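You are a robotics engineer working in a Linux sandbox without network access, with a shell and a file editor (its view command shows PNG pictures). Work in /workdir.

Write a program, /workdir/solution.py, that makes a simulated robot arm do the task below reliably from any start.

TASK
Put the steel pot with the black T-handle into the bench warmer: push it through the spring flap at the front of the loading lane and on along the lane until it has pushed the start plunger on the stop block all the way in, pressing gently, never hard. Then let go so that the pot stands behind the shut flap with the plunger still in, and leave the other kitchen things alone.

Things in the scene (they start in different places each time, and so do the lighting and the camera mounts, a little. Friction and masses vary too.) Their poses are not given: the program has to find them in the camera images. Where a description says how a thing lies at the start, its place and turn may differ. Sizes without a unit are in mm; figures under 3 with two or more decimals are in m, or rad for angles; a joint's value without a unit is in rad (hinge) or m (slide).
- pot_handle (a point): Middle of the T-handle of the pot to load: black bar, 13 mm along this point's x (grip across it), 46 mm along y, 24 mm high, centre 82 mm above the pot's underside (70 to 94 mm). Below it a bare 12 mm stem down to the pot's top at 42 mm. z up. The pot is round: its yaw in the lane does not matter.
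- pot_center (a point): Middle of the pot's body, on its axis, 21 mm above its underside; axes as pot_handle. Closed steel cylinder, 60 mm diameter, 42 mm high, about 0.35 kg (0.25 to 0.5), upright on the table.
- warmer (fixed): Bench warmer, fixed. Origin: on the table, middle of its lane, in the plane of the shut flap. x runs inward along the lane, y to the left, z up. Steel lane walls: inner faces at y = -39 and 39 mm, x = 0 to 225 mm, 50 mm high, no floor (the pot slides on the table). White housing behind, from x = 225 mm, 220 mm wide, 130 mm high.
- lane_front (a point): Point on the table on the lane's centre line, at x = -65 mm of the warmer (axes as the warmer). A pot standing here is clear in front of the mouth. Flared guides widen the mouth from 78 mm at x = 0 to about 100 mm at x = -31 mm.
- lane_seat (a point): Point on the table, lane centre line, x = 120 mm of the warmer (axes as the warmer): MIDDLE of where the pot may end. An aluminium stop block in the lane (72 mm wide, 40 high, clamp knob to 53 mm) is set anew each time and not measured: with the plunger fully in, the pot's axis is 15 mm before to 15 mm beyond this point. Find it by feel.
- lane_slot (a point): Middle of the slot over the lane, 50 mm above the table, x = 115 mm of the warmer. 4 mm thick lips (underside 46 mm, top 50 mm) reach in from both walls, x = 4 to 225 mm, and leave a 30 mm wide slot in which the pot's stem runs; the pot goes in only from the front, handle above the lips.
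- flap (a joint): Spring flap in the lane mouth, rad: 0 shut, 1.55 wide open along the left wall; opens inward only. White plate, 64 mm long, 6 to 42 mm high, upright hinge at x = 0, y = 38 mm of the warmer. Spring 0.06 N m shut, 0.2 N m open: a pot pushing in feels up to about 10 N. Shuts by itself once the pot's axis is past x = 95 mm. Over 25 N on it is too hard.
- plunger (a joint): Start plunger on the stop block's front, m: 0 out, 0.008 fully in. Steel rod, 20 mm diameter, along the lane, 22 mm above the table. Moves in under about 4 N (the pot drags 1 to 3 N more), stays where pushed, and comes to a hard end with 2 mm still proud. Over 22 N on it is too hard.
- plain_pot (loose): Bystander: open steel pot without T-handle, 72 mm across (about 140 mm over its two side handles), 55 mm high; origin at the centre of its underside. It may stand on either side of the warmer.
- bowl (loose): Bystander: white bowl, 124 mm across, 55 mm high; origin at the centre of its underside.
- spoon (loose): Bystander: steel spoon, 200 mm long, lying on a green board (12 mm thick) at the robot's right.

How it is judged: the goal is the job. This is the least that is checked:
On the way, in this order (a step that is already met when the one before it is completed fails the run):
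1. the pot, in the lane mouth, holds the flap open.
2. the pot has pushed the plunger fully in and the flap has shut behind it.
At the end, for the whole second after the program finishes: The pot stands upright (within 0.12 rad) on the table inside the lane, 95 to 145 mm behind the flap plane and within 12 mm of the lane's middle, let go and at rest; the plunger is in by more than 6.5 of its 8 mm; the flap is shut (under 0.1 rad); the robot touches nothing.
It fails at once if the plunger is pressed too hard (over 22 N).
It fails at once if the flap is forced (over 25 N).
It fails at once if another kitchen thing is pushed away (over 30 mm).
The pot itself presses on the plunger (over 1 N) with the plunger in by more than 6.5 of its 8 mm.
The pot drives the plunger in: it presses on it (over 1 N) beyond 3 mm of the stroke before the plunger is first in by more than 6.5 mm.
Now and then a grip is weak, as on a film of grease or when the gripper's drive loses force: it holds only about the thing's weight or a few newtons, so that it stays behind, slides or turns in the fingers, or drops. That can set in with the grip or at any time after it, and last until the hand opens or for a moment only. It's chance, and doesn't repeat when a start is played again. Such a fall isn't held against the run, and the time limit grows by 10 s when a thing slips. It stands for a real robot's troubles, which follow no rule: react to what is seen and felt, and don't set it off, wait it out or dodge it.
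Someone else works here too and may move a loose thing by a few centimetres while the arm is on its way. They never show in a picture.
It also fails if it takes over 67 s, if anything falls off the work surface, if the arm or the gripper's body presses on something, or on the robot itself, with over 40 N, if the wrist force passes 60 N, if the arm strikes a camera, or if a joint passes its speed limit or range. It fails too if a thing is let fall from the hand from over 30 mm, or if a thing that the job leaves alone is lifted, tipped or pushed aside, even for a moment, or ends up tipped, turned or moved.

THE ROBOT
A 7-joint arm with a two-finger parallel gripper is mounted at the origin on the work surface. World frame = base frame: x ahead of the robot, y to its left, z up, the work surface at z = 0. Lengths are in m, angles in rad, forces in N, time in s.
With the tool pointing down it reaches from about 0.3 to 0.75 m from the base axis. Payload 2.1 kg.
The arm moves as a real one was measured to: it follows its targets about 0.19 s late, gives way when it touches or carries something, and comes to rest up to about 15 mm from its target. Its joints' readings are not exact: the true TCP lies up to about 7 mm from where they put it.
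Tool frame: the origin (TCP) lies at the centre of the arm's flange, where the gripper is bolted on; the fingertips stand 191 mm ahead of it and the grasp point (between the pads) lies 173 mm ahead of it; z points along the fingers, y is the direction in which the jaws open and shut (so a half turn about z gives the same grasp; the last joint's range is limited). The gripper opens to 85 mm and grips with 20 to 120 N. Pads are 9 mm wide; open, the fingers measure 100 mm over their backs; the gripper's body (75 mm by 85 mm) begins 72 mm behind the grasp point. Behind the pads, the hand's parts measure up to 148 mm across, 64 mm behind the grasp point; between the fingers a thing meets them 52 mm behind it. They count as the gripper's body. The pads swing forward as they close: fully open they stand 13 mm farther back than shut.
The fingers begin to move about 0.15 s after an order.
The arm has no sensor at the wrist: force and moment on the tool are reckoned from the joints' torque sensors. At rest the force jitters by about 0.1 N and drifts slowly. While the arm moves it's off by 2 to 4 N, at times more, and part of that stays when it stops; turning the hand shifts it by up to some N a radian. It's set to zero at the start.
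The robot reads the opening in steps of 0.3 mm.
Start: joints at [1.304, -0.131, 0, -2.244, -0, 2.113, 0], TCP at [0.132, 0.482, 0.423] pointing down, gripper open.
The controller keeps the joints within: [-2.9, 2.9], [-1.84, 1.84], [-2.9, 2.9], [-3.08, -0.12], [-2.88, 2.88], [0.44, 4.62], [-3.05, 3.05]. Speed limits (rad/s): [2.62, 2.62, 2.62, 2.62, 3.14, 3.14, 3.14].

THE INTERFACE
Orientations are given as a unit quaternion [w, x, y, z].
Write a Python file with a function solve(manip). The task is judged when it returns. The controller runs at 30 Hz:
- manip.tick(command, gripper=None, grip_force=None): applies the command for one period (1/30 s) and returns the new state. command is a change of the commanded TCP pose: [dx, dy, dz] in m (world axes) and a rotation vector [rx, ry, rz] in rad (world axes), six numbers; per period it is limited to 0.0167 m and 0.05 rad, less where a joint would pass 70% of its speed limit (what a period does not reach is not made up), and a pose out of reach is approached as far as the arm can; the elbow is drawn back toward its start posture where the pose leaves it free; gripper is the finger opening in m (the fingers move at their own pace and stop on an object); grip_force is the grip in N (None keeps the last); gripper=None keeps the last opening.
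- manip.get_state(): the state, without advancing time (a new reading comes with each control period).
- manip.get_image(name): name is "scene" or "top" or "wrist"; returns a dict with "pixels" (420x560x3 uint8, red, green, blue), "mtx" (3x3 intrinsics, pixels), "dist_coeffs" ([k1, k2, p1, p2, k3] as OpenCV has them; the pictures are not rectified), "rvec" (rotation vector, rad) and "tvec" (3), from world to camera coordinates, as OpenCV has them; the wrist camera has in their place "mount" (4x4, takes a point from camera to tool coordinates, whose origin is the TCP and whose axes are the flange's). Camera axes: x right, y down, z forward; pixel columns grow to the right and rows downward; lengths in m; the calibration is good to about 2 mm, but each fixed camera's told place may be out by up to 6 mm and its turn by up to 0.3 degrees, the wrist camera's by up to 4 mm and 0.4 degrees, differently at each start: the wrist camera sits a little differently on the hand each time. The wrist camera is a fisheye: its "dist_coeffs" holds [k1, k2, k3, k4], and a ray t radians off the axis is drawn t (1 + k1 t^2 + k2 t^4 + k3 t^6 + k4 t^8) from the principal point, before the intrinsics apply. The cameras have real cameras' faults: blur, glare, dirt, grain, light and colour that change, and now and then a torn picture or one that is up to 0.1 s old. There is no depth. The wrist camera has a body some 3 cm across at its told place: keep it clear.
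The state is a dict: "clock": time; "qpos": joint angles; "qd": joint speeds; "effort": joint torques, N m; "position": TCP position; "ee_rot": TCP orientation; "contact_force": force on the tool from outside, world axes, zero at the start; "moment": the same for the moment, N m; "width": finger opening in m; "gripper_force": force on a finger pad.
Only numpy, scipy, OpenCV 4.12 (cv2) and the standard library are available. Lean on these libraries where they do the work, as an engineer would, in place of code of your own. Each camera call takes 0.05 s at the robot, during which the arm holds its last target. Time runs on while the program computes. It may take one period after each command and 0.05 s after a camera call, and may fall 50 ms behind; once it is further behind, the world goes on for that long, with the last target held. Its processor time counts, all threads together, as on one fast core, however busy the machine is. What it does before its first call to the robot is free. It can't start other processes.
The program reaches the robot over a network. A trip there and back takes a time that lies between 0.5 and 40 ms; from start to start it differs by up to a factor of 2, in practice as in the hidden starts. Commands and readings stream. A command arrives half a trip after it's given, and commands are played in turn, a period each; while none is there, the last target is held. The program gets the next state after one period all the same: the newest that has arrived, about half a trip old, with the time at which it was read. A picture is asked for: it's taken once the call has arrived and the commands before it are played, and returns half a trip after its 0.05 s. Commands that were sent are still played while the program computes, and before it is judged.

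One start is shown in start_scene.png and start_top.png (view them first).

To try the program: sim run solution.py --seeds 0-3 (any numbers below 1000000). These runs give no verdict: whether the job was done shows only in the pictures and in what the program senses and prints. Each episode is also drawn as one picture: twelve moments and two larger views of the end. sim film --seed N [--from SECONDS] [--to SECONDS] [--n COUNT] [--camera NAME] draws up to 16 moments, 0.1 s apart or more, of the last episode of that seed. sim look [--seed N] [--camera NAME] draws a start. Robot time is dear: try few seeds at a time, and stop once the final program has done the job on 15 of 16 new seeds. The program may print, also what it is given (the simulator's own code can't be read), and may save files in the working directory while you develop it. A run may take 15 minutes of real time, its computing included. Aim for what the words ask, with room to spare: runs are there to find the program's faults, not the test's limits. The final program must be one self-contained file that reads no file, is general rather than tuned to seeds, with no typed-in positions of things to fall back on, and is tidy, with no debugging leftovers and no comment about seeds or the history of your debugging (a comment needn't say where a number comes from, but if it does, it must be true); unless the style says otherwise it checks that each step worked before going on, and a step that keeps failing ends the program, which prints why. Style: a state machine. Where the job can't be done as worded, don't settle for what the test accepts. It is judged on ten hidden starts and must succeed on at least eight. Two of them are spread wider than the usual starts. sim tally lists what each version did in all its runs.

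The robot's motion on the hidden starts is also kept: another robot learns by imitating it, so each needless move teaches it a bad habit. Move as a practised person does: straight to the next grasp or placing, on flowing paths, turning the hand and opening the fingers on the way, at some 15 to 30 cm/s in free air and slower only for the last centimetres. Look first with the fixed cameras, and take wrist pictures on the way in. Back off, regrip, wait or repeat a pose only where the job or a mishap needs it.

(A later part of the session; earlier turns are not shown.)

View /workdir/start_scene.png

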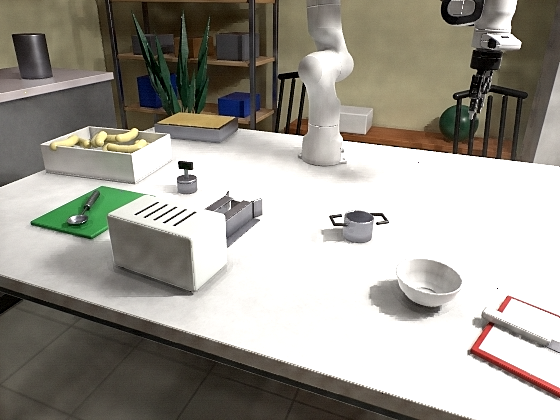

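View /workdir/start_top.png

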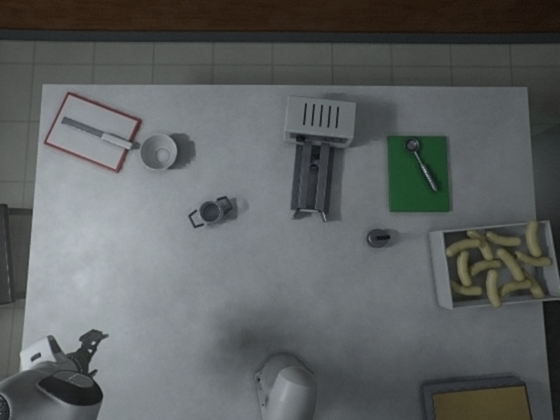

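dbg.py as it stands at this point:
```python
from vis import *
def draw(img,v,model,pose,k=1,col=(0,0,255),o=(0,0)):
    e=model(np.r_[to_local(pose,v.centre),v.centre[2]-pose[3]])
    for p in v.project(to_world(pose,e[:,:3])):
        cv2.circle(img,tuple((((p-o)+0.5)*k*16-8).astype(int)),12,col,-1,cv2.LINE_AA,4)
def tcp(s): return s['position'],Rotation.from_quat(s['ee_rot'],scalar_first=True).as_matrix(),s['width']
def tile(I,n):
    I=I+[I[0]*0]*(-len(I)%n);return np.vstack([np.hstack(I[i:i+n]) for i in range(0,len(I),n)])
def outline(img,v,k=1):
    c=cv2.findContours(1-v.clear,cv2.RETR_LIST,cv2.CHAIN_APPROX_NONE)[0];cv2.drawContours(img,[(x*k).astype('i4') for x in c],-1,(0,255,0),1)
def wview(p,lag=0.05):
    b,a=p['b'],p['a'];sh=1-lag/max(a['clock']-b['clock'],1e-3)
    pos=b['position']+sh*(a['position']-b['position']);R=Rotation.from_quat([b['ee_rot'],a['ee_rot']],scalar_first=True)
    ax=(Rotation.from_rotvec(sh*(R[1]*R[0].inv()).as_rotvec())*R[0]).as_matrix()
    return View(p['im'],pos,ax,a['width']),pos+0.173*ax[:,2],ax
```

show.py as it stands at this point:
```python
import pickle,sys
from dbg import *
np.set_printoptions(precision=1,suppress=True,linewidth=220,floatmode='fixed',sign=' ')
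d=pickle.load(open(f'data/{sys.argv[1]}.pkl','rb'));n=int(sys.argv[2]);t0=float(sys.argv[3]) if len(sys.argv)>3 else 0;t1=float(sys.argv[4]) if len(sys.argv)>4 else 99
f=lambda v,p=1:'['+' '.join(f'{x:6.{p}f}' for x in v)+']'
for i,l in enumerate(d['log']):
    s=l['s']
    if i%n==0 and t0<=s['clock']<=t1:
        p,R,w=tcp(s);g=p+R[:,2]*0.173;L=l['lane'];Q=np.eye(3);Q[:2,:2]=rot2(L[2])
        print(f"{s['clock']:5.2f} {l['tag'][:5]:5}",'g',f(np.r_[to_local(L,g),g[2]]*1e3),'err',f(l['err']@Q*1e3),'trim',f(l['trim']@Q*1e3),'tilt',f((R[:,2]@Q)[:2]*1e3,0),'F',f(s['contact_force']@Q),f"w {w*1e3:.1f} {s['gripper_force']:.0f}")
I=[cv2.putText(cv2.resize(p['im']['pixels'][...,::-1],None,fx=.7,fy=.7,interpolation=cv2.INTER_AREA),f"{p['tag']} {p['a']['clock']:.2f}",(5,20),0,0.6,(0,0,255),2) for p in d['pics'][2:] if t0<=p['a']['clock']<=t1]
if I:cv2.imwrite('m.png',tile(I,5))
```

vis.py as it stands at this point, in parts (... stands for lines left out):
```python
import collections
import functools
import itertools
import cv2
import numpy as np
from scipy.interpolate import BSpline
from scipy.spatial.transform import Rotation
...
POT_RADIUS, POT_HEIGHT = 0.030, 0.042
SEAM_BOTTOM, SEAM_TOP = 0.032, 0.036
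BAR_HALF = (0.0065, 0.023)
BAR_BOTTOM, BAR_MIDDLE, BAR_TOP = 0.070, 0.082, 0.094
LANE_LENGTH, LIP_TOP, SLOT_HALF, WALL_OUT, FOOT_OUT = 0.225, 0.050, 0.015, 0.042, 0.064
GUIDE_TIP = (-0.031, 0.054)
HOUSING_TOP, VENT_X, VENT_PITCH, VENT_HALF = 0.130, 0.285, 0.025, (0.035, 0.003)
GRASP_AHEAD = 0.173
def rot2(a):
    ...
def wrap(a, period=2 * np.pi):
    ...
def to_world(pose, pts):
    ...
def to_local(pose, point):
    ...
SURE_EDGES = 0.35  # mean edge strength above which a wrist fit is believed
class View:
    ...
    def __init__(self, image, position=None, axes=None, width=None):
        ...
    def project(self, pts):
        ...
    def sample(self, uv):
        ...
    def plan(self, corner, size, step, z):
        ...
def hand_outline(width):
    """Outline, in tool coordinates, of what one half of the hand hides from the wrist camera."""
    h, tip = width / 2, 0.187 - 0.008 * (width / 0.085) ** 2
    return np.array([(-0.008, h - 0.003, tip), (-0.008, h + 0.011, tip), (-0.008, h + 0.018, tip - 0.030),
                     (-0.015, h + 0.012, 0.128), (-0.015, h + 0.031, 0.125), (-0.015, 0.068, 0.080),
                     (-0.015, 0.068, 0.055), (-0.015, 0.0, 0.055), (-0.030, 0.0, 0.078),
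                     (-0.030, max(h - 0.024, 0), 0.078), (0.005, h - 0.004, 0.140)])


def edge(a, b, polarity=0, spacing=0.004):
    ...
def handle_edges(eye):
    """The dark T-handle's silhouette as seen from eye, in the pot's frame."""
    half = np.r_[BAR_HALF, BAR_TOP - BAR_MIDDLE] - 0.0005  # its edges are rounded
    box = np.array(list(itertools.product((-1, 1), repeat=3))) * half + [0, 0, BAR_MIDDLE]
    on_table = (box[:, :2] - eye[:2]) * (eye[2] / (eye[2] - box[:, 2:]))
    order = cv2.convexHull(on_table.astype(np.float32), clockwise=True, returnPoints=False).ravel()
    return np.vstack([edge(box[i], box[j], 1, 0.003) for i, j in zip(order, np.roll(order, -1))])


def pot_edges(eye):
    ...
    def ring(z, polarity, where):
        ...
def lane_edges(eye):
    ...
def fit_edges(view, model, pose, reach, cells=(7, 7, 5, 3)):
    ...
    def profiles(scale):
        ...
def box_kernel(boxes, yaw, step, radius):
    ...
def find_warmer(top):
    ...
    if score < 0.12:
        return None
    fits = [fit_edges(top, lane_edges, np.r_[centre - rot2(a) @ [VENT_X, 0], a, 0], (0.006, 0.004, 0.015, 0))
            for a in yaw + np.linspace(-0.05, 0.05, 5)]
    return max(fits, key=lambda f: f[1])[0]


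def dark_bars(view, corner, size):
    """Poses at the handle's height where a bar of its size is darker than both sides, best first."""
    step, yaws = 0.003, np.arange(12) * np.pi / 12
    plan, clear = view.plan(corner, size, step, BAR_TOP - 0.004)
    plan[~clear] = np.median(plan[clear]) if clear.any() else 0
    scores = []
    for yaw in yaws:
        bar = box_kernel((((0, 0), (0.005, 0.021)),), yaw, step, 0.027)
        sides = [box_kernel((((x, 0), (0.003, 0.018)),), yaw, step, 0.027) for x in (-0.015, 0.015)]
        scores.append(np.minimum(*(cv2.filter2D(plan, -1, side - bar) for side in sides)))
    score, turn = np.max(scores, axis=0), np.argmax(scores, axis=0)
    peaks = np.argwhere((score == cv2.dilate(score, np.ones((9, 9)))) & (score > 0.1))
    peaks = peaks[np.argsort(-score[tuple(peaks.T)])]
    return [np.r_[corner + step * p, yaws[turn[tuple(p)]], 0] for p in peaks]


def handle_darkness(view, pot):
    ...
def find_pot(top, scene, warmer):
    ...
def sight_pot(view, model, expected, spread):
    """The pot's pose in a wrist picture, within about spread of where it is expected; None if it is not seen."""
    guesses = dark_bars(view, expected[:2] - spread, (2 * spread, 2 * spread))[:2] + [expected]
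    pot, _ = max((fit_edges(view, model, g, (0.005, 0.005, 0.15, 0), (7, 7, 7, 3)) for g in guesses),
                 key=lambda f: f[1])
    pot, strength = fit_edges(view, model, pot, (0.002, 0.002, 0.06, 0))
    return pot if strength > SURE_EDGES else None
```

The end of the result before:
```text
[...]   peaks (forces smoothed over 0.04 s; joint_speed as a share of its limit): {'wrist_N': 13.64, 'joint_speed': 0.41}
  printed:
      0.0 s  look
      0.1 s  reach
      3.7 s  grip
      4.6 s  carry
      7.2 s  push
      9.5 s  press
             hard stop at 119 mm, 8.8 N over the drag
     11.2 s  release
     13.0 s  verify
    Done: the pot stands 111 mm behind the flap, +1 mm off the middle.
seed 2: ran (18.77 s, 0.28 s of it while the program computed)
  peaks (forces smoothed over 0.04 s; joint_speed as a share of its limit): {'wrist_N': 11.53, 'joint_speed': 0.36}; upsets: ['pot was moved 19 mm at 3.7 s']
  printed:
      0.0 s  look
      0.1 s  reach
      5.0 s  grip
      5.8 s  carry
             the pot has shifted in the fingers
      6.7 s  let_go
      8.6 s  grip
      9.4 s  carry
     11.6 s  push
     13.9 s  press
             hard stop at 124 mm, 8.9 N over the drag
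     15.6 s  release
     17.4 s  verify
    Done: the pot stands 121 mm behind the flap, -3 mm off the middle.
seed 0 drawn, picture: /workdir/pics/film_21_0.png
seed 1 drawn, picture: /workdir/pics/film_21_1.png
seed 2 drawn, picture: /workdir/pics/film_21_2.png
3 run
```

```bash
cd /workdir; cat > v9.py <<'E'
import pickle,sys
from dbg import *
np.set_printoptions(precision=1,suppress=True,linewidth=200,floatmode='fixed')
I=[]
for name in sys.argv[1:]:
  d=pickle.load(open(f'data/{name}.pkl','rb'));print(name)
  w=find_warmer(View(d['pics'][0]['im']));ref=None
  for p in d['pics']:
    if p['name']!='wrist':continue
    v,g,ax=wview(p)
    q,sc=fit_edges(v,lane_edges,w,(0.018,0.018,0.015,0.008),(15,15,3,3))
    print(f"{p['tag']:7}",round(p['a']['clock'],2),np.r_[to_local(w,g),g[2]]*1e3,'lane',np.r_[to_local(w,q),q[2]-w[2],q[3]]*1e3,round(sc,2),end=' ')
    img=p['im']['pixels'][...,::-1].copy()
    if p['tag'] in('reach','let_go','rise'):
        P=sight_pot(v,pot_edges,p['pot'],0.075)
        if P is not None:print('pot',P*1e3,round(fit_edges(v,pot_edges,P,(.002,.002,.02,0))[1],2),end='');draw(img,v,pot_edges,P)
    elif p['tag'] in('grip','carry','push'):
        foot=g+ax@np.array([0,0,0.082]);gs=np.r_[foot[:2],np.arctan2(ax[1,1],ax[0,1]),foot[2]]
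        P,s=fit_edges(v,pot_edges,gs,(0.007,0.007,0.03,0),(11,11,3,3));print('hand',(P[[0,1,3]]-g)@ax*1e3,round(s,2),end='');draw(img,v,pot_edges,P)
    print()
    if p['tag'] in('grip','carry') :I.append(cv2.resize(img[160:350,220:390],None,fx=1.8,fy=1.8,interpolation=cv2.INTER_CUBIC))
cv2.imwrite('m.png',tile(I,6))
E
python3 v9.py r0 r1 r2
```

View /workdir/m.png

View /workdir/pics/film_21_0.png

```text
r0
reach   3.19 [-31.8 -55.8 224.9] lane [ 1.3 -6.1  9.8 11.1] 0.4 
reach   3.55 [  14.2 -119.6  206.5] lane [ 3.4 -5.4  4.5 12.2] 0.47 pot [ 539.1 -213.4  689.2    0.0] 0.57
reach   3.92 [  43.3 -159.8  177.1] lane [ 5.7 -4.3  1.2  3.5] 0.43 pot [ 538.9 -212.5  702.4    0.0] 0.51
reach   4.28 [  52.7 -165.8  136.9] lane [ 5.0 -4.0  2.5  4.8] 0.44 pot [ 538.9 -211.7  697.3    0.0] 0.54
grip    5.54 [  51.2 -165.6   81.3] lane [ 4.2 -5.6  4.2  9.0] 0.38 hand [ 0.3  0.2 82.0] 0.49
carry   6.37 [   7.3 -147.6   93.4] lane [ 4.2 -2.8 -8.8  4.1] 0.41 hand [ 0.3 -1.5 82.0] 0.43
carry   6.93 [-77.5 -79.3  98.3] lane [ -5.2  -3.7 -10.1   8.1] 0.4 hand [ 0.2 -1.4 82.0] 0.48
carry   7.3 [-95.2 -43.6  98.4] lane [ 1.2 -3.8 -4.6  7.0] 0.52 hand [ 0.1 -1.3 82.0] 0.47
carry   7.66 [-96.4 -20.8  96.6] lane [ 1.1 -3.8 -0.3  7.0] 0.54 hand [ 0.0 -0.2 82.0] 0.5
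push    8.32 [-55.5  -7.7  81.2] lane [ 2.1 -2.5 -5.2  6.4] 0.52 hand [-0.0 -0.2 82.0] 0.52
verify  14.03 [136.5  -4.2 152.3] lane [ 4.0 -0.1 -6.5 10.5] 0.36 
r1
reach   2.19 [-42.1 251.4 236.3] lane [  4.0 -12.0 -22.2  14.4] 0.43 
reach   2.55 [ 21.4 207.1 214.0] lane [  3.9  -4.5 -12.0  11.4] 0.45 pot [ 559.4  223.1 1746.3    0.0] 0.37
reach   2.91 [ 60.3 177.6 179.3] lane [  5.1  -4.4 -15.5  10.4] 0.48 pot [ 566.8  224.5 1769.2    0.0] 0.52
reach   3.27 [ 71.4 171.1 138.4] lane [  5.7  -4.3 -15.4   9.6] 0.44 pot [ 566.6  224.4 1763.6    0.0] 0.58
grip    4.59 [ 78.7 172.4  81.1] lane [ 7.4 -4.4 -6.9  8.6] 0.53 hand [-3.6  3.3 82.0] 0.54
carry   5.42 [ 36.9 155.9  93.7] lane [  4.8  -4.9 -10.6   9.5] 0.4 hand [-3.3  2.7 82.0] 0.5
carry   5.99 [-41.9 119.8  96.1] lane [ 8.1 -6.7  0.9  9.1] 0.49 hand [-3.5  2.7 82.0] 0.51
carry   6.36 [-78.6  80.1  98.5] lane [ 8.1 -8.4  1.2  9.6] 0.45 hand [-3.6  2.8 82.0] 0.49
carry   6.72 [-89.6  40.0  98.8] lane [ 8.3 -9.1  0.1 10.3] 0.52 hand [-3.7  2.2 82.0] 0.51
carry   7.08 [-87.8  11.2  96.6] lane [ 8.2 -9.5 -0.4 10.4] 0.51 hand [-3.6  1.9 82.0] 0.5
push    7.71 [-53.9  -3.5  80.4] lane [ 9.7 -9.2  5.0  8.2] 0.5 hand [-3.0  1.2 82.1] 0.48
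verify  13.07 [129.1  -1.7 153.6] lane [13.5 -6.3 -4.9  8.6] 0.52 
r2
reach   3.38 [ -5.0 -83.1 224.5] lane [ 1.3 -2.6 -4.2  9.7] 0.41 pot [ 604.8 -250.1  849.9    0.0] 0.48
reach   3.75 [  53.4 -151.9  205.3] lane [ 3.8 -3.1 -3.7  7.2] 0.48 pot [ 621.7 -258.6  794.2    0.0] 0.46
reach   4.12 [  92.7 -193.8  178.2] lane [ 5.3 -4.7 -5.9 10.0] 0.48 pot [ 621.1 -257.4  778.2    0.0] 0.53
reach   4.48 [ 103.6 -200.2  136.7] lane [ 5.5 -7.0 -1.3 12.5] 0.46 pot [ 620.9 -257.5  782.6    0.0] 0.55
grip    5.78 [ 106.2 -201.8   79.8] lane [-20.1  -5.7  -0.9   8.6] 0.41 hand [-1.0  0.2 82.0] 0.5
carry   6.62 [  59.5 -186.5   93.1] lane [ 3.6 -4.8 -9.9  8.2] 0.44 hand [ 2.9 -0.9 82.0] 0.47
carry   6.68 [  45.7 -180.4   93.9] lane [ 2.4 -5.1 -6.6  7.9] 0.43 hand [ 2.9 -0.7 82.0] 0.48
let_go  8.25 [  -1.6 -161.5   73.7] lane [ 1.4 -6.1 -2.3  6.8] 0.45 pot [ 528.7 -204.4  382.8    0.0] 0.56
grip    9.42 [   6.9 -165.9   80.1] lane [ 1.6 -5.9 -5.2  7.2] 0.47 hand [-2.8 -0.2 82.0] 0.5
carry   10.25 [ -26.0 -137.4   95.5] lane [  0.4  -4.8 -13.3   5.8] 0.44 hand [-2.1 -1.8 82.0] 0.41
carry   10.65 [-76.9 -87.3  99.0] lane [ -7.3  -5.2 -14.0   7.9] 0.43 hand [-2.0 -1.4 82.0] 0.42
carry   11.02 [-97.5 -50.5  97.2] lane [ -2.1  -4.9 -11.9   7.4] 0.53 hand [-2.5 -1.2 82.0] 0.45
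carry   11.38 [-100.5  -26.0   95.4] lane [ -2.5  -4.4 -10.8   6.9] 0.57 hand [-2.2 -0.2 82.0] 0.46
push    12.08 [-61.3 -11.5  80.0] lane [ -4.4  -2.9 -15.2   6.1] 0.5 hand [-2.2  0.2 82.0] 0.47
verify  17.42 [126.3  -9.8 150.8] lane [  0.8  -0.7 -13.1   5.5] 0.61
```

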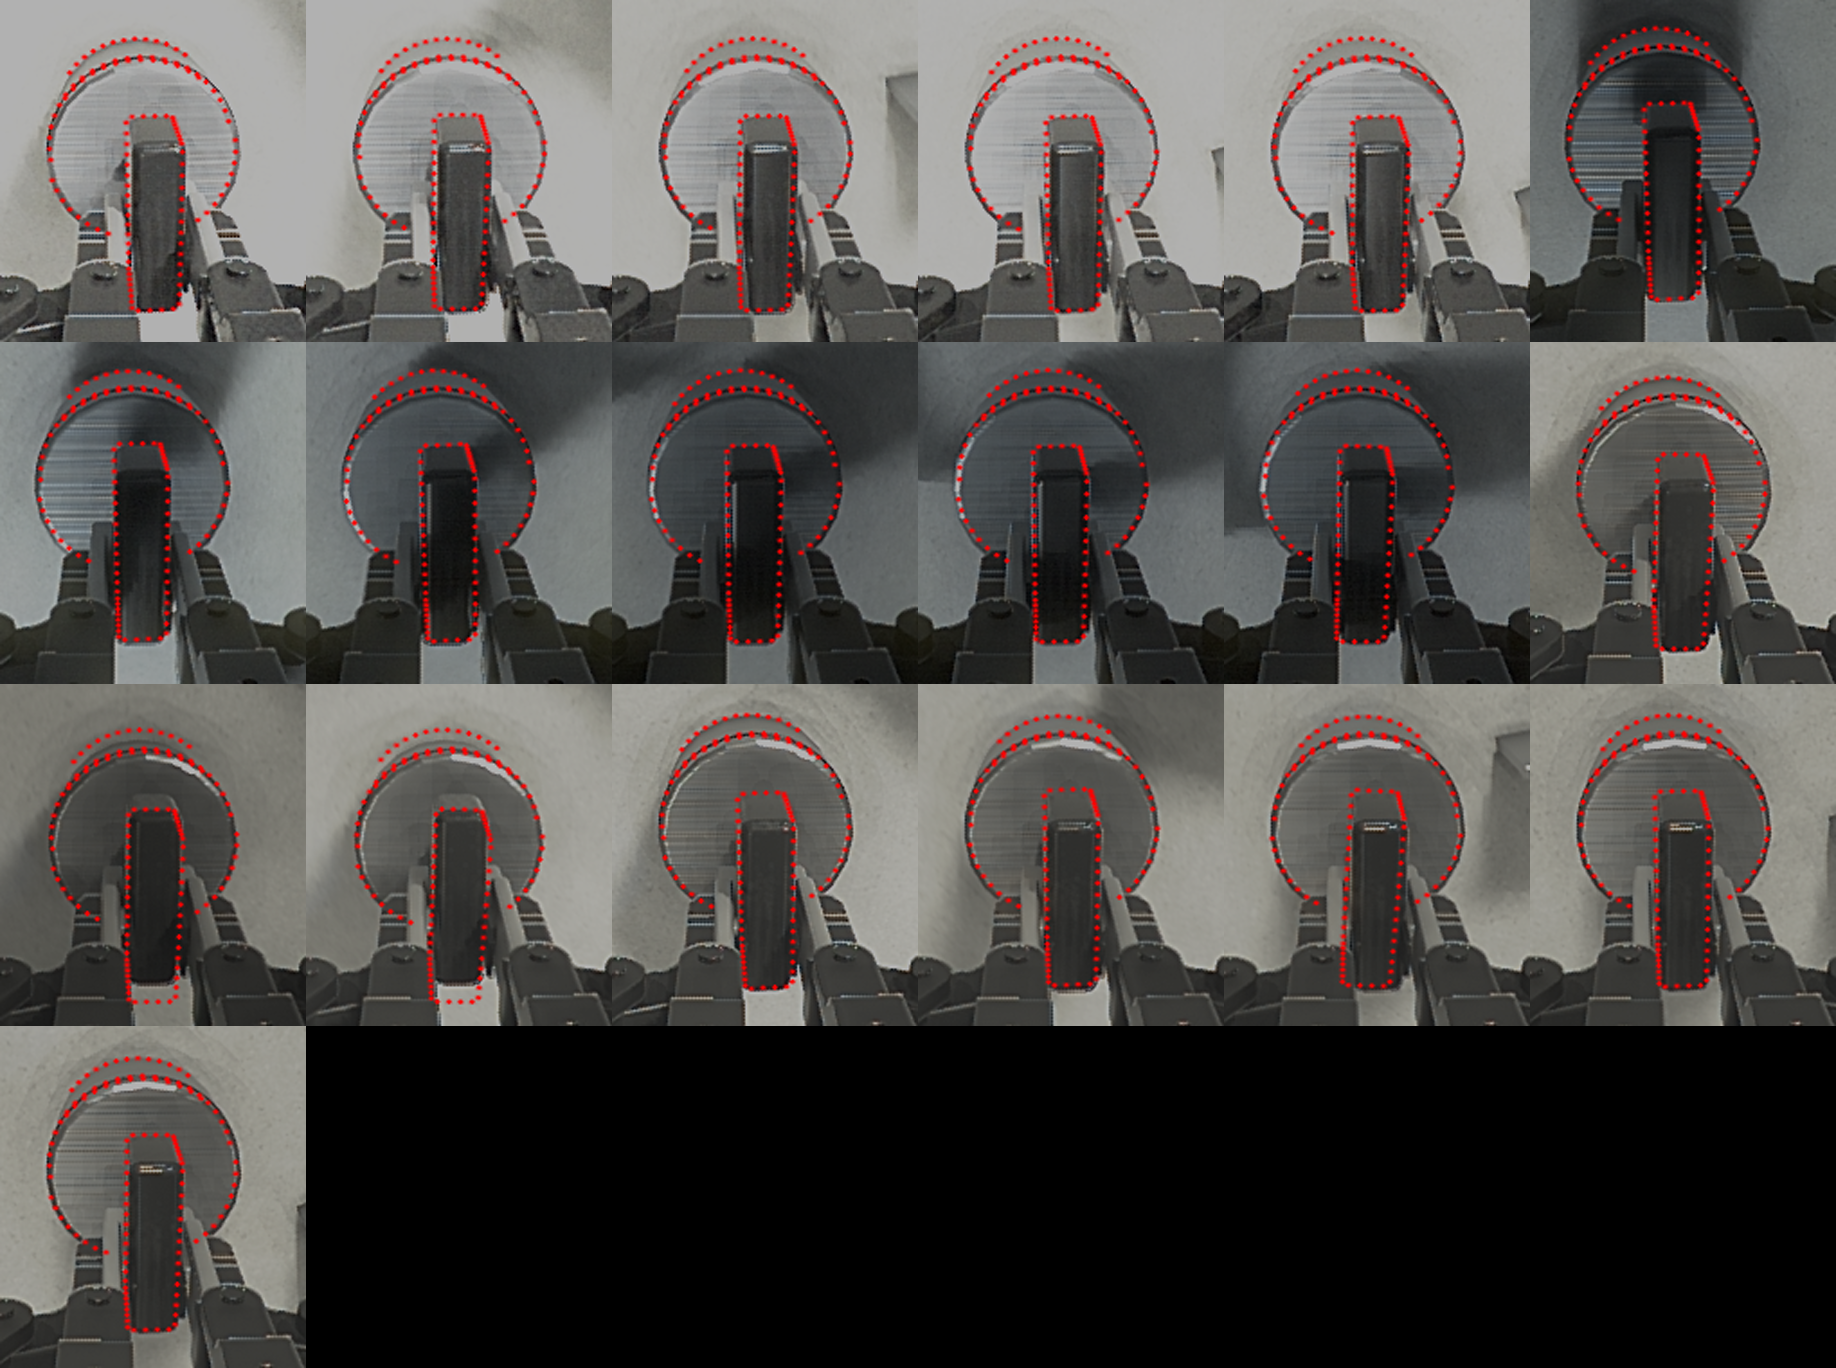

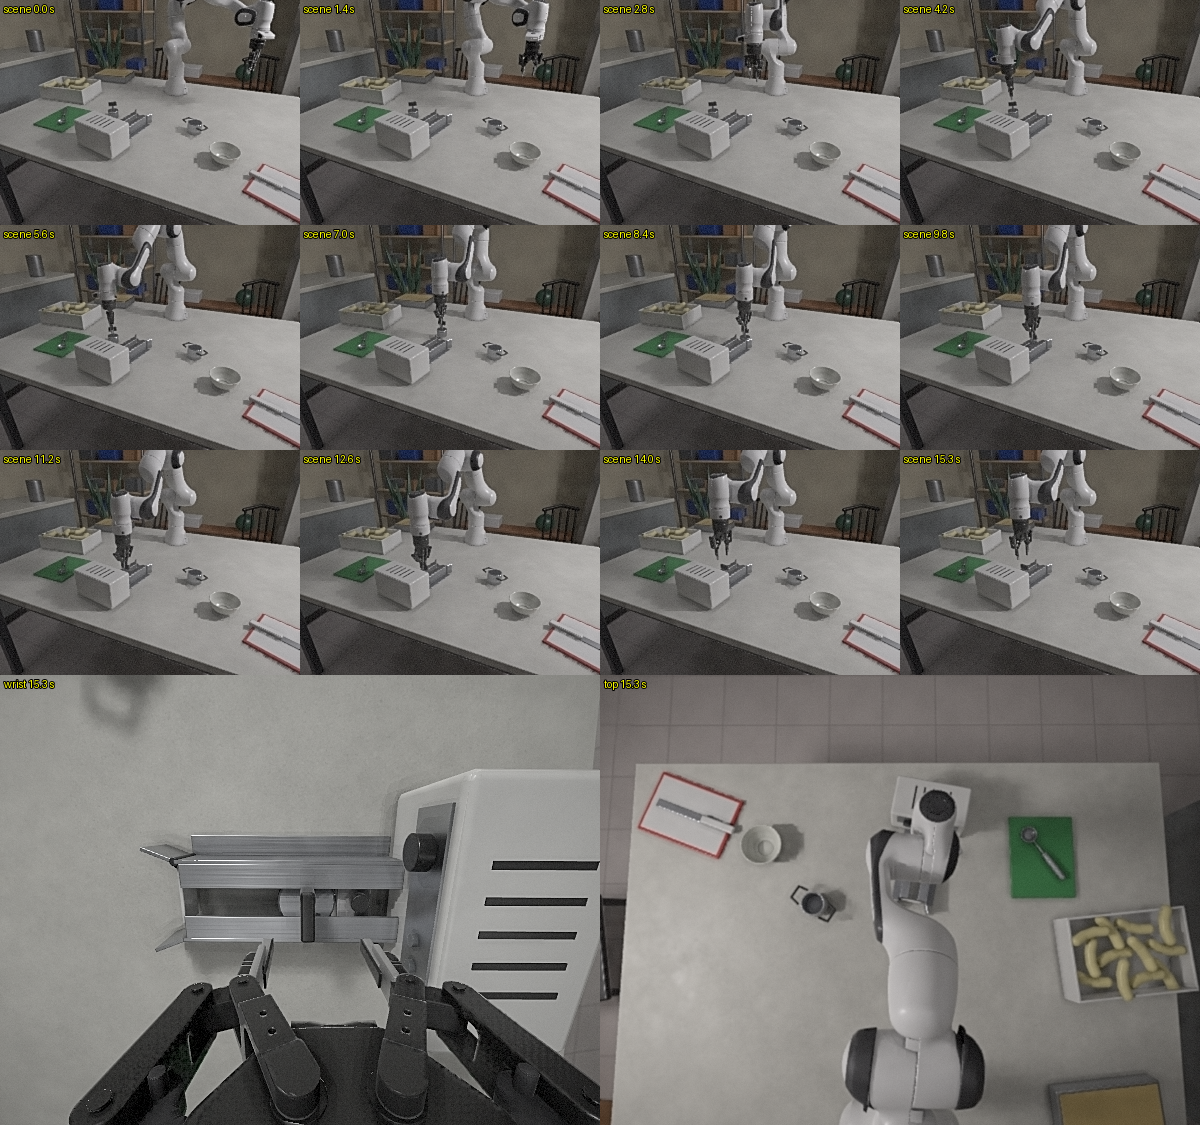

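```bash
cd /workdir; python3 - <<'E'
s=open('vis.py').read()
s=s.replace("""(-0.030, max(h - 0.024, 0), 0.078), (0.005, h - 0.004, 0.140)])""","""(-0.030, max(h - 0.024, 0.003), 0.078), (0.005, max(h - 0.004, 0.005), 0.140)])""")
s=s.replace("""    return np.vstack([edge(box[i], box[j], 1, 0.003) for i, j in zip(order, np.roll(order, -1))])
""","""    edges = [edge(box[i], box[j], 1, 0.003 if abs(i - j) == 2 else 0.0015) for i, j in zip(order, np.roll(order, -1))]
    if abs(eye[1]) > 2 * half[1]:  # the near end face shows, and with it its upper edge
        y = np.sign(eye[1]) * half[1]
        edges.append(edge((-half[0], y, BAR_TOP - 0.001), (half[0], y, BAR_TOP - 0.001), 0, 0.0015))
    return np.vstack(edges)
""")
s=s.replace("def dark_bars(view, corner, size)","def dark_bars(view, corner, size, dz=0.0)").replace("BAR_TOP - 0.004)","BAR_TOP - 0.004 + dz)").replace("yaws[turn[tuple(p)]], 0]","yaws[turn[tuple(p)]], dz]").replace("(2 * spread, 2 * spread))","(2 * spread, 2 * spread), expected[3])")
open('vis.py','w').write(s)
E
cat > v10.py <<'E'
import pickle,sys,vis
from dbg import *
np.set_printoptions(precision=1,suppress=True,linewidth=200,floatmode='fixed')
V=[]
def f(v,g,ax,e,r,c):
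    foot=g+ax@e;gs=np.r_[foot[:2],np.arctan2(ax[1,1],ax[0,1]),foot[2]]
    P,s=fit_edges(v,pot_edges,gs,r,c);return (P[[0,1,3]]-g)@ax,s
for name in sys.argv[1:]:
  d=pickle.load(open(f'data/{name}.pkl','rb'));print(name)
  w=find_warmer(View(d['pics'][0]['im']))
  for p in d['pics']:
    if p['name']!='wrist':continue
    v,g,ax=wview(p)
    if abs(to_local(w,g)[1])<0.05 and p['tag']!='reach':V.append((v,w))
    if p['tag'] in('grip','carry','push'):
        if p['tag']=='grip':ref=f(v,g,ax,np.array([0,0,.077]),(0.007,0.007,0.03,0),(11,11,3,3))[0]
        o=''
        for dd in ([0,0,0],[0,0,-.007],[0,0,-.014],[.005,0,0],[-.005,0,0]):
            e=ref+dd
            a,s=f(v,g,ax,e,(0.008,0.005,0.03,0),(13,7,3,3));b,s2=f(v,g,ax,e,(0.0007,0.002,0.02,0),(3,5,3,3))
            o+=f' | {1e3*(a-e)[0]:5.1f} {s:.2f} {1e3*(b-e)[0]:4.1f} {s2:.2f}'
        print(f"{p['tag']:6}",ref*1e3,o)
for wo in (41,42,43,44):
  for fo in (63,64,65,66):
    vis.WALL_OUT=wo/1e3;vis.FOOT_OUT=fo/1e3
    r=[fit_edges(v,lane_edges,w,(0.018,0.018,0.015,0.008),(15,15,3,3)) for v,w in V]
    print(wo,fo,round(np.mean([x[1] for x in r]),3),round(np.mean([x[0][3] for x in r])*1e3,1),end=' | ')
  print()
E
python3 v10.py r0 r1 r2 r3; python3 show.py r1 3 7
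```

```text
r0
grip   [-1.0 -0.3 77.0]  |   0.0 0.54  0.2 0.46 |  -1.4 0.50 -1.6 0.41 |  -3.2 0.30 -2.3 0.30 |  -4.9 0.53  1.3 0.32 |   5.0 0.49  0.0 0.22
carry  [-1.0 -0.3 77.0]  |   0.1 0.46  0.2 0.46 |  -1.2 0.44 -1.2 0.44 |  -2.8 0.33 -2.6 0.35 |  -4.9 0.47 -3.1 0.29 |   5.1 0.47  3.4 0.24
carry  [-1.0 -0.3 77.0]  |  -0.1 0.50  0.1 0.50 |  -1.6 0.45 -1.5 0.46 |  -2.7 0.36 -2.5 0.37 |  -5.2 0.51 -3.9 0.37 |   4.9 0.50  1.5 0.20
carry  [-1.0 -0.3 77.0]  |  -0.2 0.53 -0.0 0.49 |  -1.6 0.45 -1.7 0.44 |  -2.9 0.40 -2.6 0.37 |  -5.2 0.52  0.9 0.30 |   4.9 0.52  4.0 0.36
carry  [-1.0 -0.3 77.0]  |  -0.0 0.56 -0.0 0.54 |  -1.7 0.51 -1.7 0.44 |  -2.9 0.41 -2.7 0.37 |  -5.2 0.55  0.9 0.33 |   4.9 0.54  3.6 0.30
push   [-1.0 -0.3 77.0]  |  -0.1 0.58 -0.1 0.57 |  -1.7 0.53 -1.7 0.50 |  -2.8 0.43 -2.7 0.41 |  -5.1 0.55  1.1 0.33 |   4.9 0.59  3.2 0.32
r1
grip   [-4.5  3.5 77.0]  |  -0.0 0.51 -0.0 0.51 |  -1.4 0.50 -1.3 0.49 |  -2.6 0.41 -0.8 0.39 |  -5.0 0.51  0.9 0.37 |   4.9 0.50 -0.5 0.32
carry  [-4.5  3.5 77.0]  |   0.0 0.48  0.1 0.47 |  -1.1 0.49 -1.1 0.49 |  -2.5 0.43 -1.6 0.37 |  -4.9 0.49  1.0 0.35 |   5.1 0.49  0.0 0.30
carry  [-4.5  3.5 77.0]  |  -0.2 0.51 -0.1 0.48 |  -1.4 0.44 -1.3 0.44 |  -2.4 0.38 -0.8 0.37 |  -5.1 0.49  1.0 0.35 |   5.0 0.47  1.7 0.28
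carry  [-4.5  3.5 77.0]  |  -0.3 0.46 -0.1 0.45 |  -1.6 0.45 -1.6 0.43 |  -2.7 0.38 -0.9 0.36 |  -5.3 0.49  0.9 0.36 |   4.8 0.50  3.1 0.30
carry  [-4.5  3.5 77.0]  |  -0.3 0.48 -0.3 0.46 |  -1.7 0.42 -1.7 0.42 |  -2.8 0.38 -1.1 0.34 |  -5.4 0.48  0.5 0.35 |   4.7 0.49  3.0 0.29
carry  [-4.5  3.5 77.0]  |  -0.2 0.51 -0.2 0.49 |  -1.6 0.45 -1.5 0.46 |  -1.9 0.36 -0.9 0.38 |  -5.2 0.51 -2.9 0.42 |   4.8 0.51 -2.5 0.21
push   [-4.5  3.5 77.0]  |   0.4 0.47  0.3 0.46 |  -1.0 0.43 -1.0 0.44 |  -2.3 0.37 -2.2 0.37 |  -4.5 0.47 -2.4 0.41 |   5.4 0.46 -0.8 0.24
r2
grip   [-2.2 -0.2 77.0]  |  -0.0 0.47  0.1 0.46 |  -1.3 0.46 -1.3 0.42 |  -2.6 0.39  1.1 0.33 |  -5.0 0.47  1.3 0.39 |   5.0 0.46  0.4 0.27
carry  [-2.2 -0.2 77.0]  |   3.8 0.42  3.6 0.41 |   2.3 0.33  2.5 0.33 |   1.1 0.32  1.1 0.32 |  -1.1 0.43 -1.2 0.41 |  -0.9 0.20  1.1 0.23
carry  [-2.2 -0.2 77.0]  |   3.8 0.41  3.7 0.41 |   2.3 0.33  2.4 0.33 |   1.1 0.33  1.1 0.31 |  -1.2 0.43 -1.2 0.41 |   8.6 0.22  1.1 0.22
grip   [-3.9 -0.1 77.0]  |  -0.0 0.47 -0.0 0.44 |  -1.2 0.46 -1.3 0.42 |  -2.6 0.39 -2.4 0.35 |  -5.0 0.46 -1.4 0.35 |   5.0 0.46  0.5 0.26
carry  [-3.9 -0.1 77.0]  |   0.8 0.46  0.8 0.45 |  -0.5 0.41 -0.5 0.41 |  -1.9 0.40 -1.9 0.39 |  -4.3 0.45 -2.1 0.31 |   5.8 0.46  1.2 0.20
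carry  [-3.9 -0.1 77.0]  |   0.8 0.43  0.8 0.41 |  -0.4 0.40 -0.5 0.40 |  -1.9 0.36 -1.9 0.36 |  -4.2 0.42 -3.3 0.35 |   5.7 0.42  3.7 0.22
carry  [-3.9 -0.1 77.0]  |   0.3 0.46  0.4 0.49 |  -0.7 0.46 -0.7 0.45 |  -2.1 0.39 -2.1 0.37 |  -4.7 0.47  0.3 0.31 |   5.3 0.48  2.1 0.22
carry  [-3.9 -0.1 77.0]  |   0.2 0.48  0.2 0.45 |  -0.8 0.44 -0.8 0.44 |  -3.0 0.33 -2.2 0.34 |  -4.8 0.47  1.9 0.37 |   5.3 0.45  2.1 0.23
push   [-3.9 -0.1 77.0]  |   0.4 0.48  0.3 0.44 |  -0.6 0.45 -0.7 0.41 |  -2.6 0.32 -2.2 0.35 |  -4.6 0.48  2.3 0.37 |   5.3 0.48  0.9 0.24
r3
grip   [-0.5 -0.1 77.0]  |  -0.0 0.53 -0.0 0.52 |  -1.4 0.51 -1.4 0.52 |  -3.0 0.44 -0.7 0.39 |  -5.0 0.52 -2.6 0.44 |   5.0 0.52 -0.5 0.26
carry  [-0.5 -0.1 77.0]  |  -0.1 0.54 -0.0 0.52 |  -1.4 0.52 -1.4 0.53 |  -3.0 0.45 -0.8 0.41 |  -5.0 0.53 -2.6 0.44 |   5.0 0.52 -0.5 0.26
carry  [-0.5 -0.1 77.0]  |   0.4 0.51  0.5 0.51 |  -1.3 0.48 -1.2 0.50 |  -2.8 0.45 -0.4 0.38 |  -4.6 0.51 -2.5 0.46 |   5.4 0.51  2.8 0.29
carry  [-0.5 -0.1 77.0]  |   0.2 0.52  0.1 0.53 |  -1.2 0.51 -1.3 0.53 |  -3.0 0.47 -2.8 0.47 |  -4.8 0.52 -2.8 0.44 |   5.2 0.53  3.7 0.37
carry  [-0.5 -0.1 77.0]  |   0.1 0.53 -0.0 0.53 |  -1.3 0.52 -1.3 0.54 |  -3.0 0.48 -2.9 0.47 |  -5.0 0.53 -2.9 0.42 |   5.0 0.54 -1.7 0.25
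carry  [-0.5 -0.1 77.0]  |   0.0 0.57 -0.0 0.57 |  -1.2 0.56 -1.3 0.57 |  -3.0 0.51 -2.9 0.50 |  -4.9 0.58 -2.6 0.45 |   5.0 0.57 -1.4 0.27
push   [-0.5 -0.1 77.0]  |   0.4 0.55  0.4 0.55 |  -1.1 0.54 -1.0 0.54 |  -2.5 0.50 -2.5 0.54 |  -4.6 0.55 -2.0 0.45 |   5.4 0.55 -2.1 0.26
push   [-0.5 -0.1 77.0]  |   0.6 0.53  0.6 0.52 |  -0.8 0.55 -0.9 0.55 |  -2.4 0.51 -2.4 0.55 |  -4.4 0.53 -1.9 0.44 |   5.6 0.53 -0.3 0.28
push   [-0.5 -0.1 77.0]  |   0.4 0.55  0.3 0.55 |  -1.0 0.56 -1.0 0.58 |  -3.0 0.52 -2.8 0.57 |  -4.6 0.55 -2.8 0.47 |   5.2 0.55 -1.5 0.32
push   [-0.5 -0.1 77.0]  |  -0.2 0.32  0.5 0.32 |  -5.5 0.28 -1.5 0.30 |  -3.3 0.31 -3.0 0.34 |  -4.7 0.31 -2.6 0.36 |   5.1 0.33 -2.3 0.25
push   [-0.5 -0.1 77.0]  |   0.5 0.33  0.7 0.33 |  -0.6 0.35 -0.6 0.33 |  -3.3 0.32 -2.4 0.29 |  -4.7 0.33 -2.7 0.34 |  -4.8 0.23 -1.1 0.24
push   [-0.5 -0.1 77.0]  |   0.0 0.35  0.1 0.35 |  -1.7 0.35 -0.6 0.35 |  -3.3 0.35 -3.1 0.35 |  -4.7 0.34 -2.9 0.35 |   5.0 0.35 -1.6 0.26
push   [-0.5 -0.1 77.0]  |  -1.4 0.33 -1.4 0.35 |  -1.5 0.36 -1.6 0.35 |  -5.9 0.35  2.6 0.24 |  -5.9 0.35  0.6 0.26 |   3.5 0.35  2.0 0.31
push   [-0.5 -0.1 77.0]  |  -0.3 0.38 -0.0 0.39 |  -1.7 0.39 -1.5 0.37 |  -5.1 0.36  2.9 0.29 |  -5.0 0.38  0.5 0.29 |   3.7 0.34 -2.1 0.27
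push   [-0.5 -0.1 77.0]  |   0.5 0.42  1.4 0.38 |  -1.5 0.41 -1.2 0.28 |  -3.9 0.40  2.6 0.29 |  -4.5 0.41 -1.2 0.28 |   5.4 0.41  0.6 0.28
push   [-0.5 -0.1 77.0]  |   0.5 0.42  1.5 0.39 |  -1.3 0.41 -1.2 0.29 |  -3.7 0.39  2.5 0.30 |  -3.7 0.40 -1.1 0.30 |   5.5 0.42  0.7 0.27
41 63 0.5 11.8 | 41 64 0.492 9.6 | 41 65 0.484 7.6 | 41 66 0.491 4.9 | 
42 63 0.507 10.1 | 42 64 0.521 8.4 | 42 65 0.508 6.9 | 42 66 0.491 5.0 | 
43 63 0.478 7.2 | 43 64 0.502 6.7 | 43 65 0.522 5.2 | 43 66 0.522 3.4 | 
44 63 0.464 4.9 | 44 64 0.47 6.1 | 44 65 0.487 4.4 | 44 66 0.51 2.0 | 
 7.15 carry g [ -93.9   15.3   91.8] err [   7.6   -2.4   -4.8] trim [  -0.7   -0.3   -1.2] tilt [    14     -1] F [   1.1    1.4   -3.0] w 10.0 98
 7.25 carry g [ -91.0   12.4   87.6] err [  10.4   -2.8   -3.2] trim [   0.8   -0.6   -1.8] tilt [    11     -3] F [   0.0    1.7   -3.5] w 10.0 98
 7.35 push  g [ -86.1   10.1   84.2] err [   8.7   -1.4   -0.6] trim [   0.8   -0.9   -1.8] tilt [     8     -7] F [   0.8    1.0   -2.7] w 10.0 98
 7.45 push  g [ -79.5    8.0   81.5] err [   8.9   -0.6    0.4] trim [   0.8   -1.0   -1.8] tilt [     6    -11] F [   0.1    2.5   -3.5] w 10.0 98
 7.55 push  g [ -71.4    6.6   80.4] err [   7.4    0.7    1.4] trim [   0.8   -0.9   -1.8] tilt [     8    -13] F [   0.6    1.5   -3.0] w 10.0 98
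 7.65 push  g [ -62.8    6.0   80.4] err [   4.9    1.3    0.7] trim [   0.8   -0.6   -1.8] tilt [    14    -13] F [   1.5    0.4   -0.3] w 10.0 99
 7.81 push  g [ -49.4    5.3   80.7] err [   2.8    1.7   -0.6] trim [   0.8   -0.3   -1.8] tilt [    23    -12] F [   1.0    1.5    2.5] w 10.0 99
 7.91 push  g [ -42.4    5.2   80.8] err [   2.2    1.9   -1.2] trim [   0.8    0.0   -1.8] tilt [    27    -11] F [  -0.1    1.1    1.3] w 10.0 99
 8.01 push  g [ -36.0    5.5   80.8] err [   0.3    1.8   -1.5] trim [   0.8    0.4   -1.8] tilt [    25    -10] F [   1.3    1.1    1.3] w 10.0 99
 8.11 push  g [ -30.1    5.9   80.6] err [   1.9    1.6   -1.5] trim [   0.8    0.7   -1.8] tilt [    17     -8] F [  -1.4    1.3    3.4] w 10.0 99
 8.21 push  g [ -24.6    6.1   80.6] err [   5.0    1.4   -1.3] trim [   0.8    1.0   -1.8] tilt [     7     -6] F [  -1.5    2.4    1.6] w 10.0 99
 8.31 push  g [ -18.7    6.3   80.9] err [   6.9    1.2   -1.3] trim [   0.8    1.3   -1.8] tilt [    -2     -5] F [  -3.7    0.4    2.4] w 10.0 99
 8.41 push  g [ -12.5    5.7   81.0] err [   9.0    1.5   -1.3] trim [   0.8    1.6   -1.8] tilt [    -7     -4] F [  -3.4    1.5    1.7] w 10.0 99
 8.51 push  g [  -6.0    4.4   81.1] err [  10.3    2.6   -1.0] trim [   0.8    2.0   -1.8] tilt [   -11     -4] F [  -4.5   -0.4    2.6] w 10.0 99
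 8.61 push  g [   1.0    2.4   81.2] err [  11.9    4.4   -0.7] trim [   0.8    2.8   -1.8] tilt [   -12     -5] F [  -3.8    0.1    1.5] w 10.0 99
 8.71 push  g [   9.8    0.9   81.1] err [  11.6    6.2   -0.3] trim [   0.8    3.9   -1.8] tilt [    -7     -6] F [  -2.5   -1.5    1.1] w 10.0 99
 8.81 push  g [  18.9    0.2   81.0] err [  10.4    7.1    0.2] trim [   0.8    5.3   -1.8] tilt [    -3     -7] F [  -2.7   -1.9    1.4] w 10.0 99
 8.91 push  g [  27.8    0.1   81.0] err [   9.5    7.5    0.6] trim [   0.8    6.8   -1.8] tilt [     0     -8] F [  -2.5   -2.6    0.3] w 10.0 99
 9.01 push  g [  37.1    1.1   80.9] err [   8.3    6.9    0.9] trim [   0.8    8.2   -1.8] tilt [     4     -8] F [   0.0   -2.1   -1.0] w 10.0 99
 9.11 push  g [  46.2    2.9   80.9] err [   7.1    5.3    1.0] trim [   0.8    9.4   -1.8] tilt [     7     -6] F [  -1.7   -2.6    0.1] w 10.0 99
 9.21 push  g [  55.1    4.9   80.9] err [   6.1    3.3    1.1] trim [   0.8   10.2   -1.8] tilt [     8     -5] F [  -0.2   -1.2    0.7] w 10.0 99
 9.31 push  g [  63.6    6.2   81.0] err [   5.5    1.7    1.1] trim [   0.8   10.6   -1.8] tilt [     8     -4] F [  -0.2    0.1   -0.6] w 10.0 99
 9.41 push  g [  72.8    6.8   81.1] err [   4.6    0.8    0.9] trim [   0.8   10.8   -1.8] tilt [    10     -3] F [   0.9   -1.1   -1.6] w 10.0 99
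 9.51 push  g [  82.3    6.9   81.2] err [   3.0    0.6    0.6] trim [   0.8   11.0   -1.8] tilt [    14     -3] F [   2.7   -1.2    0.5] w 10.0 99
 9.61 press g [  89.8    8.9   81.4] err [   0.9   -0.3    0.2] trim [   0.8   11.0   -1.8] tilt [    13      2] F [   1.1    1.2    1.8] w 10.0 99
 9.71 press g [  94.7   12.2   81.5] err [   1.2   -3.6   -0.1] trim [   0.8   10.5   -1.8] tilt [     8      5] F [   1.8    2.1    1.3] w 10.0 99
 9.81 press g [  98.7   14.1   81.6] err [   1.1   -6.1   -0.5] trim [   0.8    9.4   -1.8] tilt [     6      7] F [  -0.7    1.4    1.6] w 10.0 99
 9.91 press g [ 102.0   14.6   81.7] err [   1.0   -7.0   -0.8] trim [   0.8    8.1   -1.8] tilt [     3      8] F [  -0.9    2.1    0.5] w 10.0 99
10.01 press g [ 105.0   14.1   81.8] err [   1.0   -6.8   -0.8] trim [   0.8    6.7   -1.8] tilt [     2      8] F [   0.4    1.5    0.2] w 10.0 99
10.11 press g [ 106.5   13.6   81.9] err [   1.8   -6.2   -0.9] trim [   0.8    5.4   -1.8] tilt [    -4      9] F [  -1.5    2.0    2.7] w 10.0 99
10.21 press g [ 107.0   13.4   82.1] err [   4.2   -5.9   -0.9] trim [   0.8    4.2   -1.8] tilt [   -11     10] F [  -1.3    1.8    2.3] w 10.0 99
10.31 press g [ 107.6   13.2   82.3] err [   6.7   -5.7   -1.1] trim [   0.8    3.1   -1.8] tilt [   -16     11] F [  -2.5    2.5    2.5] w 10.0 99
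10.41 press g [ 108.5   13.0   82.4] err [   8.9   -5.6   -1.2] trim [   0.8    2.0   -1.8] tilt [   -20     12] F [  -3.3    2.1    3.0] w 10.0 99
10.51 press g [ 110.1   12.3   82.4] err [  10.6   -5.1   -1.1] trim [   0.8    0.9   -1.8] tilt [   -20     12] F [  -2.7    3.4    3.3] w 10.0 99
10.61 press g [ 112.3   11.5   82.4] err [  11.5   -4.2   -0.8] trim [   0.8   -0.0   -1.8] tilt [   -18     12] F [  -2.7    2.7    1.7] w 10.0 99
10.71 press g [ 114.8   10.6   82.4] err [  12.1   -3.3   -0.4] trim [   0.8   -0.7   -1.8] tilt [   -16     12] F [  -3.8    2.3    1.9] w 10.0 99
10.81 press g [ 115.8   10.2   82.5] err [  13.4   -2.7   -0.0] trim [   0.8   -1.3   -1.8] tilt [   -18     12] F [  -5.5    2.4    3.2] w 10.0 99
10.91 press g [ 116.1   10.1   82.6] err [  16.1   -2.6    0.3] trim [   0.8   -1.8   -1.8] tilt [   -21     12] F [  -6.2    2.6    3.4] w 10.0 99
11.01 press g [ 116.4   10.1   82.7] err [  18.8   -2.6    0.6] trim [   0.8   -2.3   -1.8] tilt [   -24     13] F [  -7.1    2.7    3.4] w 10.0 99
11.11 press g [ 116.7   10.0   82.9] err [  21.5   -2.5    0.9] trim [   0.8   -2.8   -1.8] tilt [   -27     13] F [  -8.3    3.2    3.3] w 10.0 99
11.21 press g [ 116.9   10.0   83.0] err [  24.2   -2.5    1.3] trim [   0.8   -3.3   -1.8] tilt [   -29     13] F [  -9.7    2.6    3.9] w 10.0 99
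11.31 relea g [ 117.2   10.0   83.1] err [  27.0   -2.4    1.7] trim [   0.8   -3.3   -1.8] tilt [   -31     13] F [ -10.7    2.3    3.6] w 10.0 99
11.41 relea g [ 117.1    9.9   83.1] err [  29.9   -2.4    2.3] trim [   0.8   -3.3   -1.8] tilt [   -33     14] F [  -9.0    2.5    3.5] w 10.0 99
11.51 relea g [ 117.0    9.7   83.0] err [  30.1   -2.3    2.5] trim [   0.8   -3.3   -1.8] tilt [   -34     16] F [  -7.4    2.5    4.2] w 10.0 100
11.61 relea g [ 116.7    9.4   82.9] err [  24.8   -2.0    2.6] trim [   0.8   -3.3   -1.8] tilt [   -34     20] F [  -6.4    3.3    5.3] w 10.0 100
11.71 relea g [ 116.6    9.0   83.0] err [  17.0   -1.6    2.6] trim [   0.8   -3.3   -1.8] tilt [   -34     23] F [  -5.2    3.0    4.0] w 10.0 100
11.81 relea g [ 116.3    8.7   83.0] err [   9.0   -1.3    2.6] trim [   0.8   -3.3   -1.8] tilt [   -34     25] F [  -3.0    2.7    2.0] w 10.0 99
11.91 relea g [ 117.5    7.9   82.7] err [   4.2   -0.8    2.8] trim [   0.8   -3.3   -1.8] tilt [   -28     24] F [   1.3    1.8   -1.5] w 19.7 1
12.01 relea g [ 121.3    6.6   82.9] err [   0.1    0.5    2.8] trim [   0.8   -3.3   -1.6] tilt [   -12     23] F [   2.0    0.7   -0.5] w 34.7 0
12.11 relea g [ 123.8    6.1   83.0] err [  -2.9    1.3    2.6] trim [   0.4   -3.1   -1.1] tilt [    -2     21] F [   1.5    0.9    0.1] w 49.8 0
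12.21 relea g [ 124.7    5.6   82.9] err [  -4.3    1.7    2.7] trim [  -0.4   -2.8   -0.5] tilt [     3     19] F [   1.9    1.2   -0.2] w 60.0 0
12.31 relea g [ 125.2    5.1   84.1] err [  -4.7    2.3    3.1] trim [  -1.3   -2.4   -0.0] tilt [     4     16] F [   1.4    1.3    0.2] w 60.0 0
12.41 relea g [ 127.0    4.8   89.0] err [  -6.0    2.7    4.2] trim [  -2.4   -1.8    0.4] tilt [    12     12] F [   1.3    1.4   -0.3] w 60.0 0
12.51 relea g [ 129.9    4.7   98.3] err [  -8.8    2.9    5.4] trim [  -3.9   -1.3    0.7] tilt [    24      9] F [   1.8    2.2    1.0] w 60.0 0
12.61 relea g [ 130.0    5.1  110.6] err [ -10.1    2.6    5.8] trim [  -5.9   -0.7    1.1] tilt [    28      7] F [   1.6    2.3    0.1] w 60.0 0
12.71 relea g [ 128.0    5.7  124.3] err [  -8.6    2.1    4.8] trim [  -7.8   -0.3    1.4] tilt [    26      6] F [   1.5    1.4   -0.4] w 60.0 0
12.81 relea g [ 125.3    6.5  137.3] err [  -6.0    1.3    3.2] trim [  -9.2    0.1    1.6] tilt [    22      5] F [   1.8    1.9   -0.7] w 60.0 0
12.91 relea g [ 122.8    7.1  147.5] err [  -3.4    0.6    1.6] trim [ -10.0    0.2    1.9] tilt [    19      4] F [   2.5    1.1   -0.3] w 60.0 0
13.01 relea g [ 120.9    7.5  153.4] err [  -1.2    0.1    0.2] trim [ -10.4    0.3    2.0] tilt [    15      4] F [   1.7   -0.3    1.2] w 60.0 0
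```

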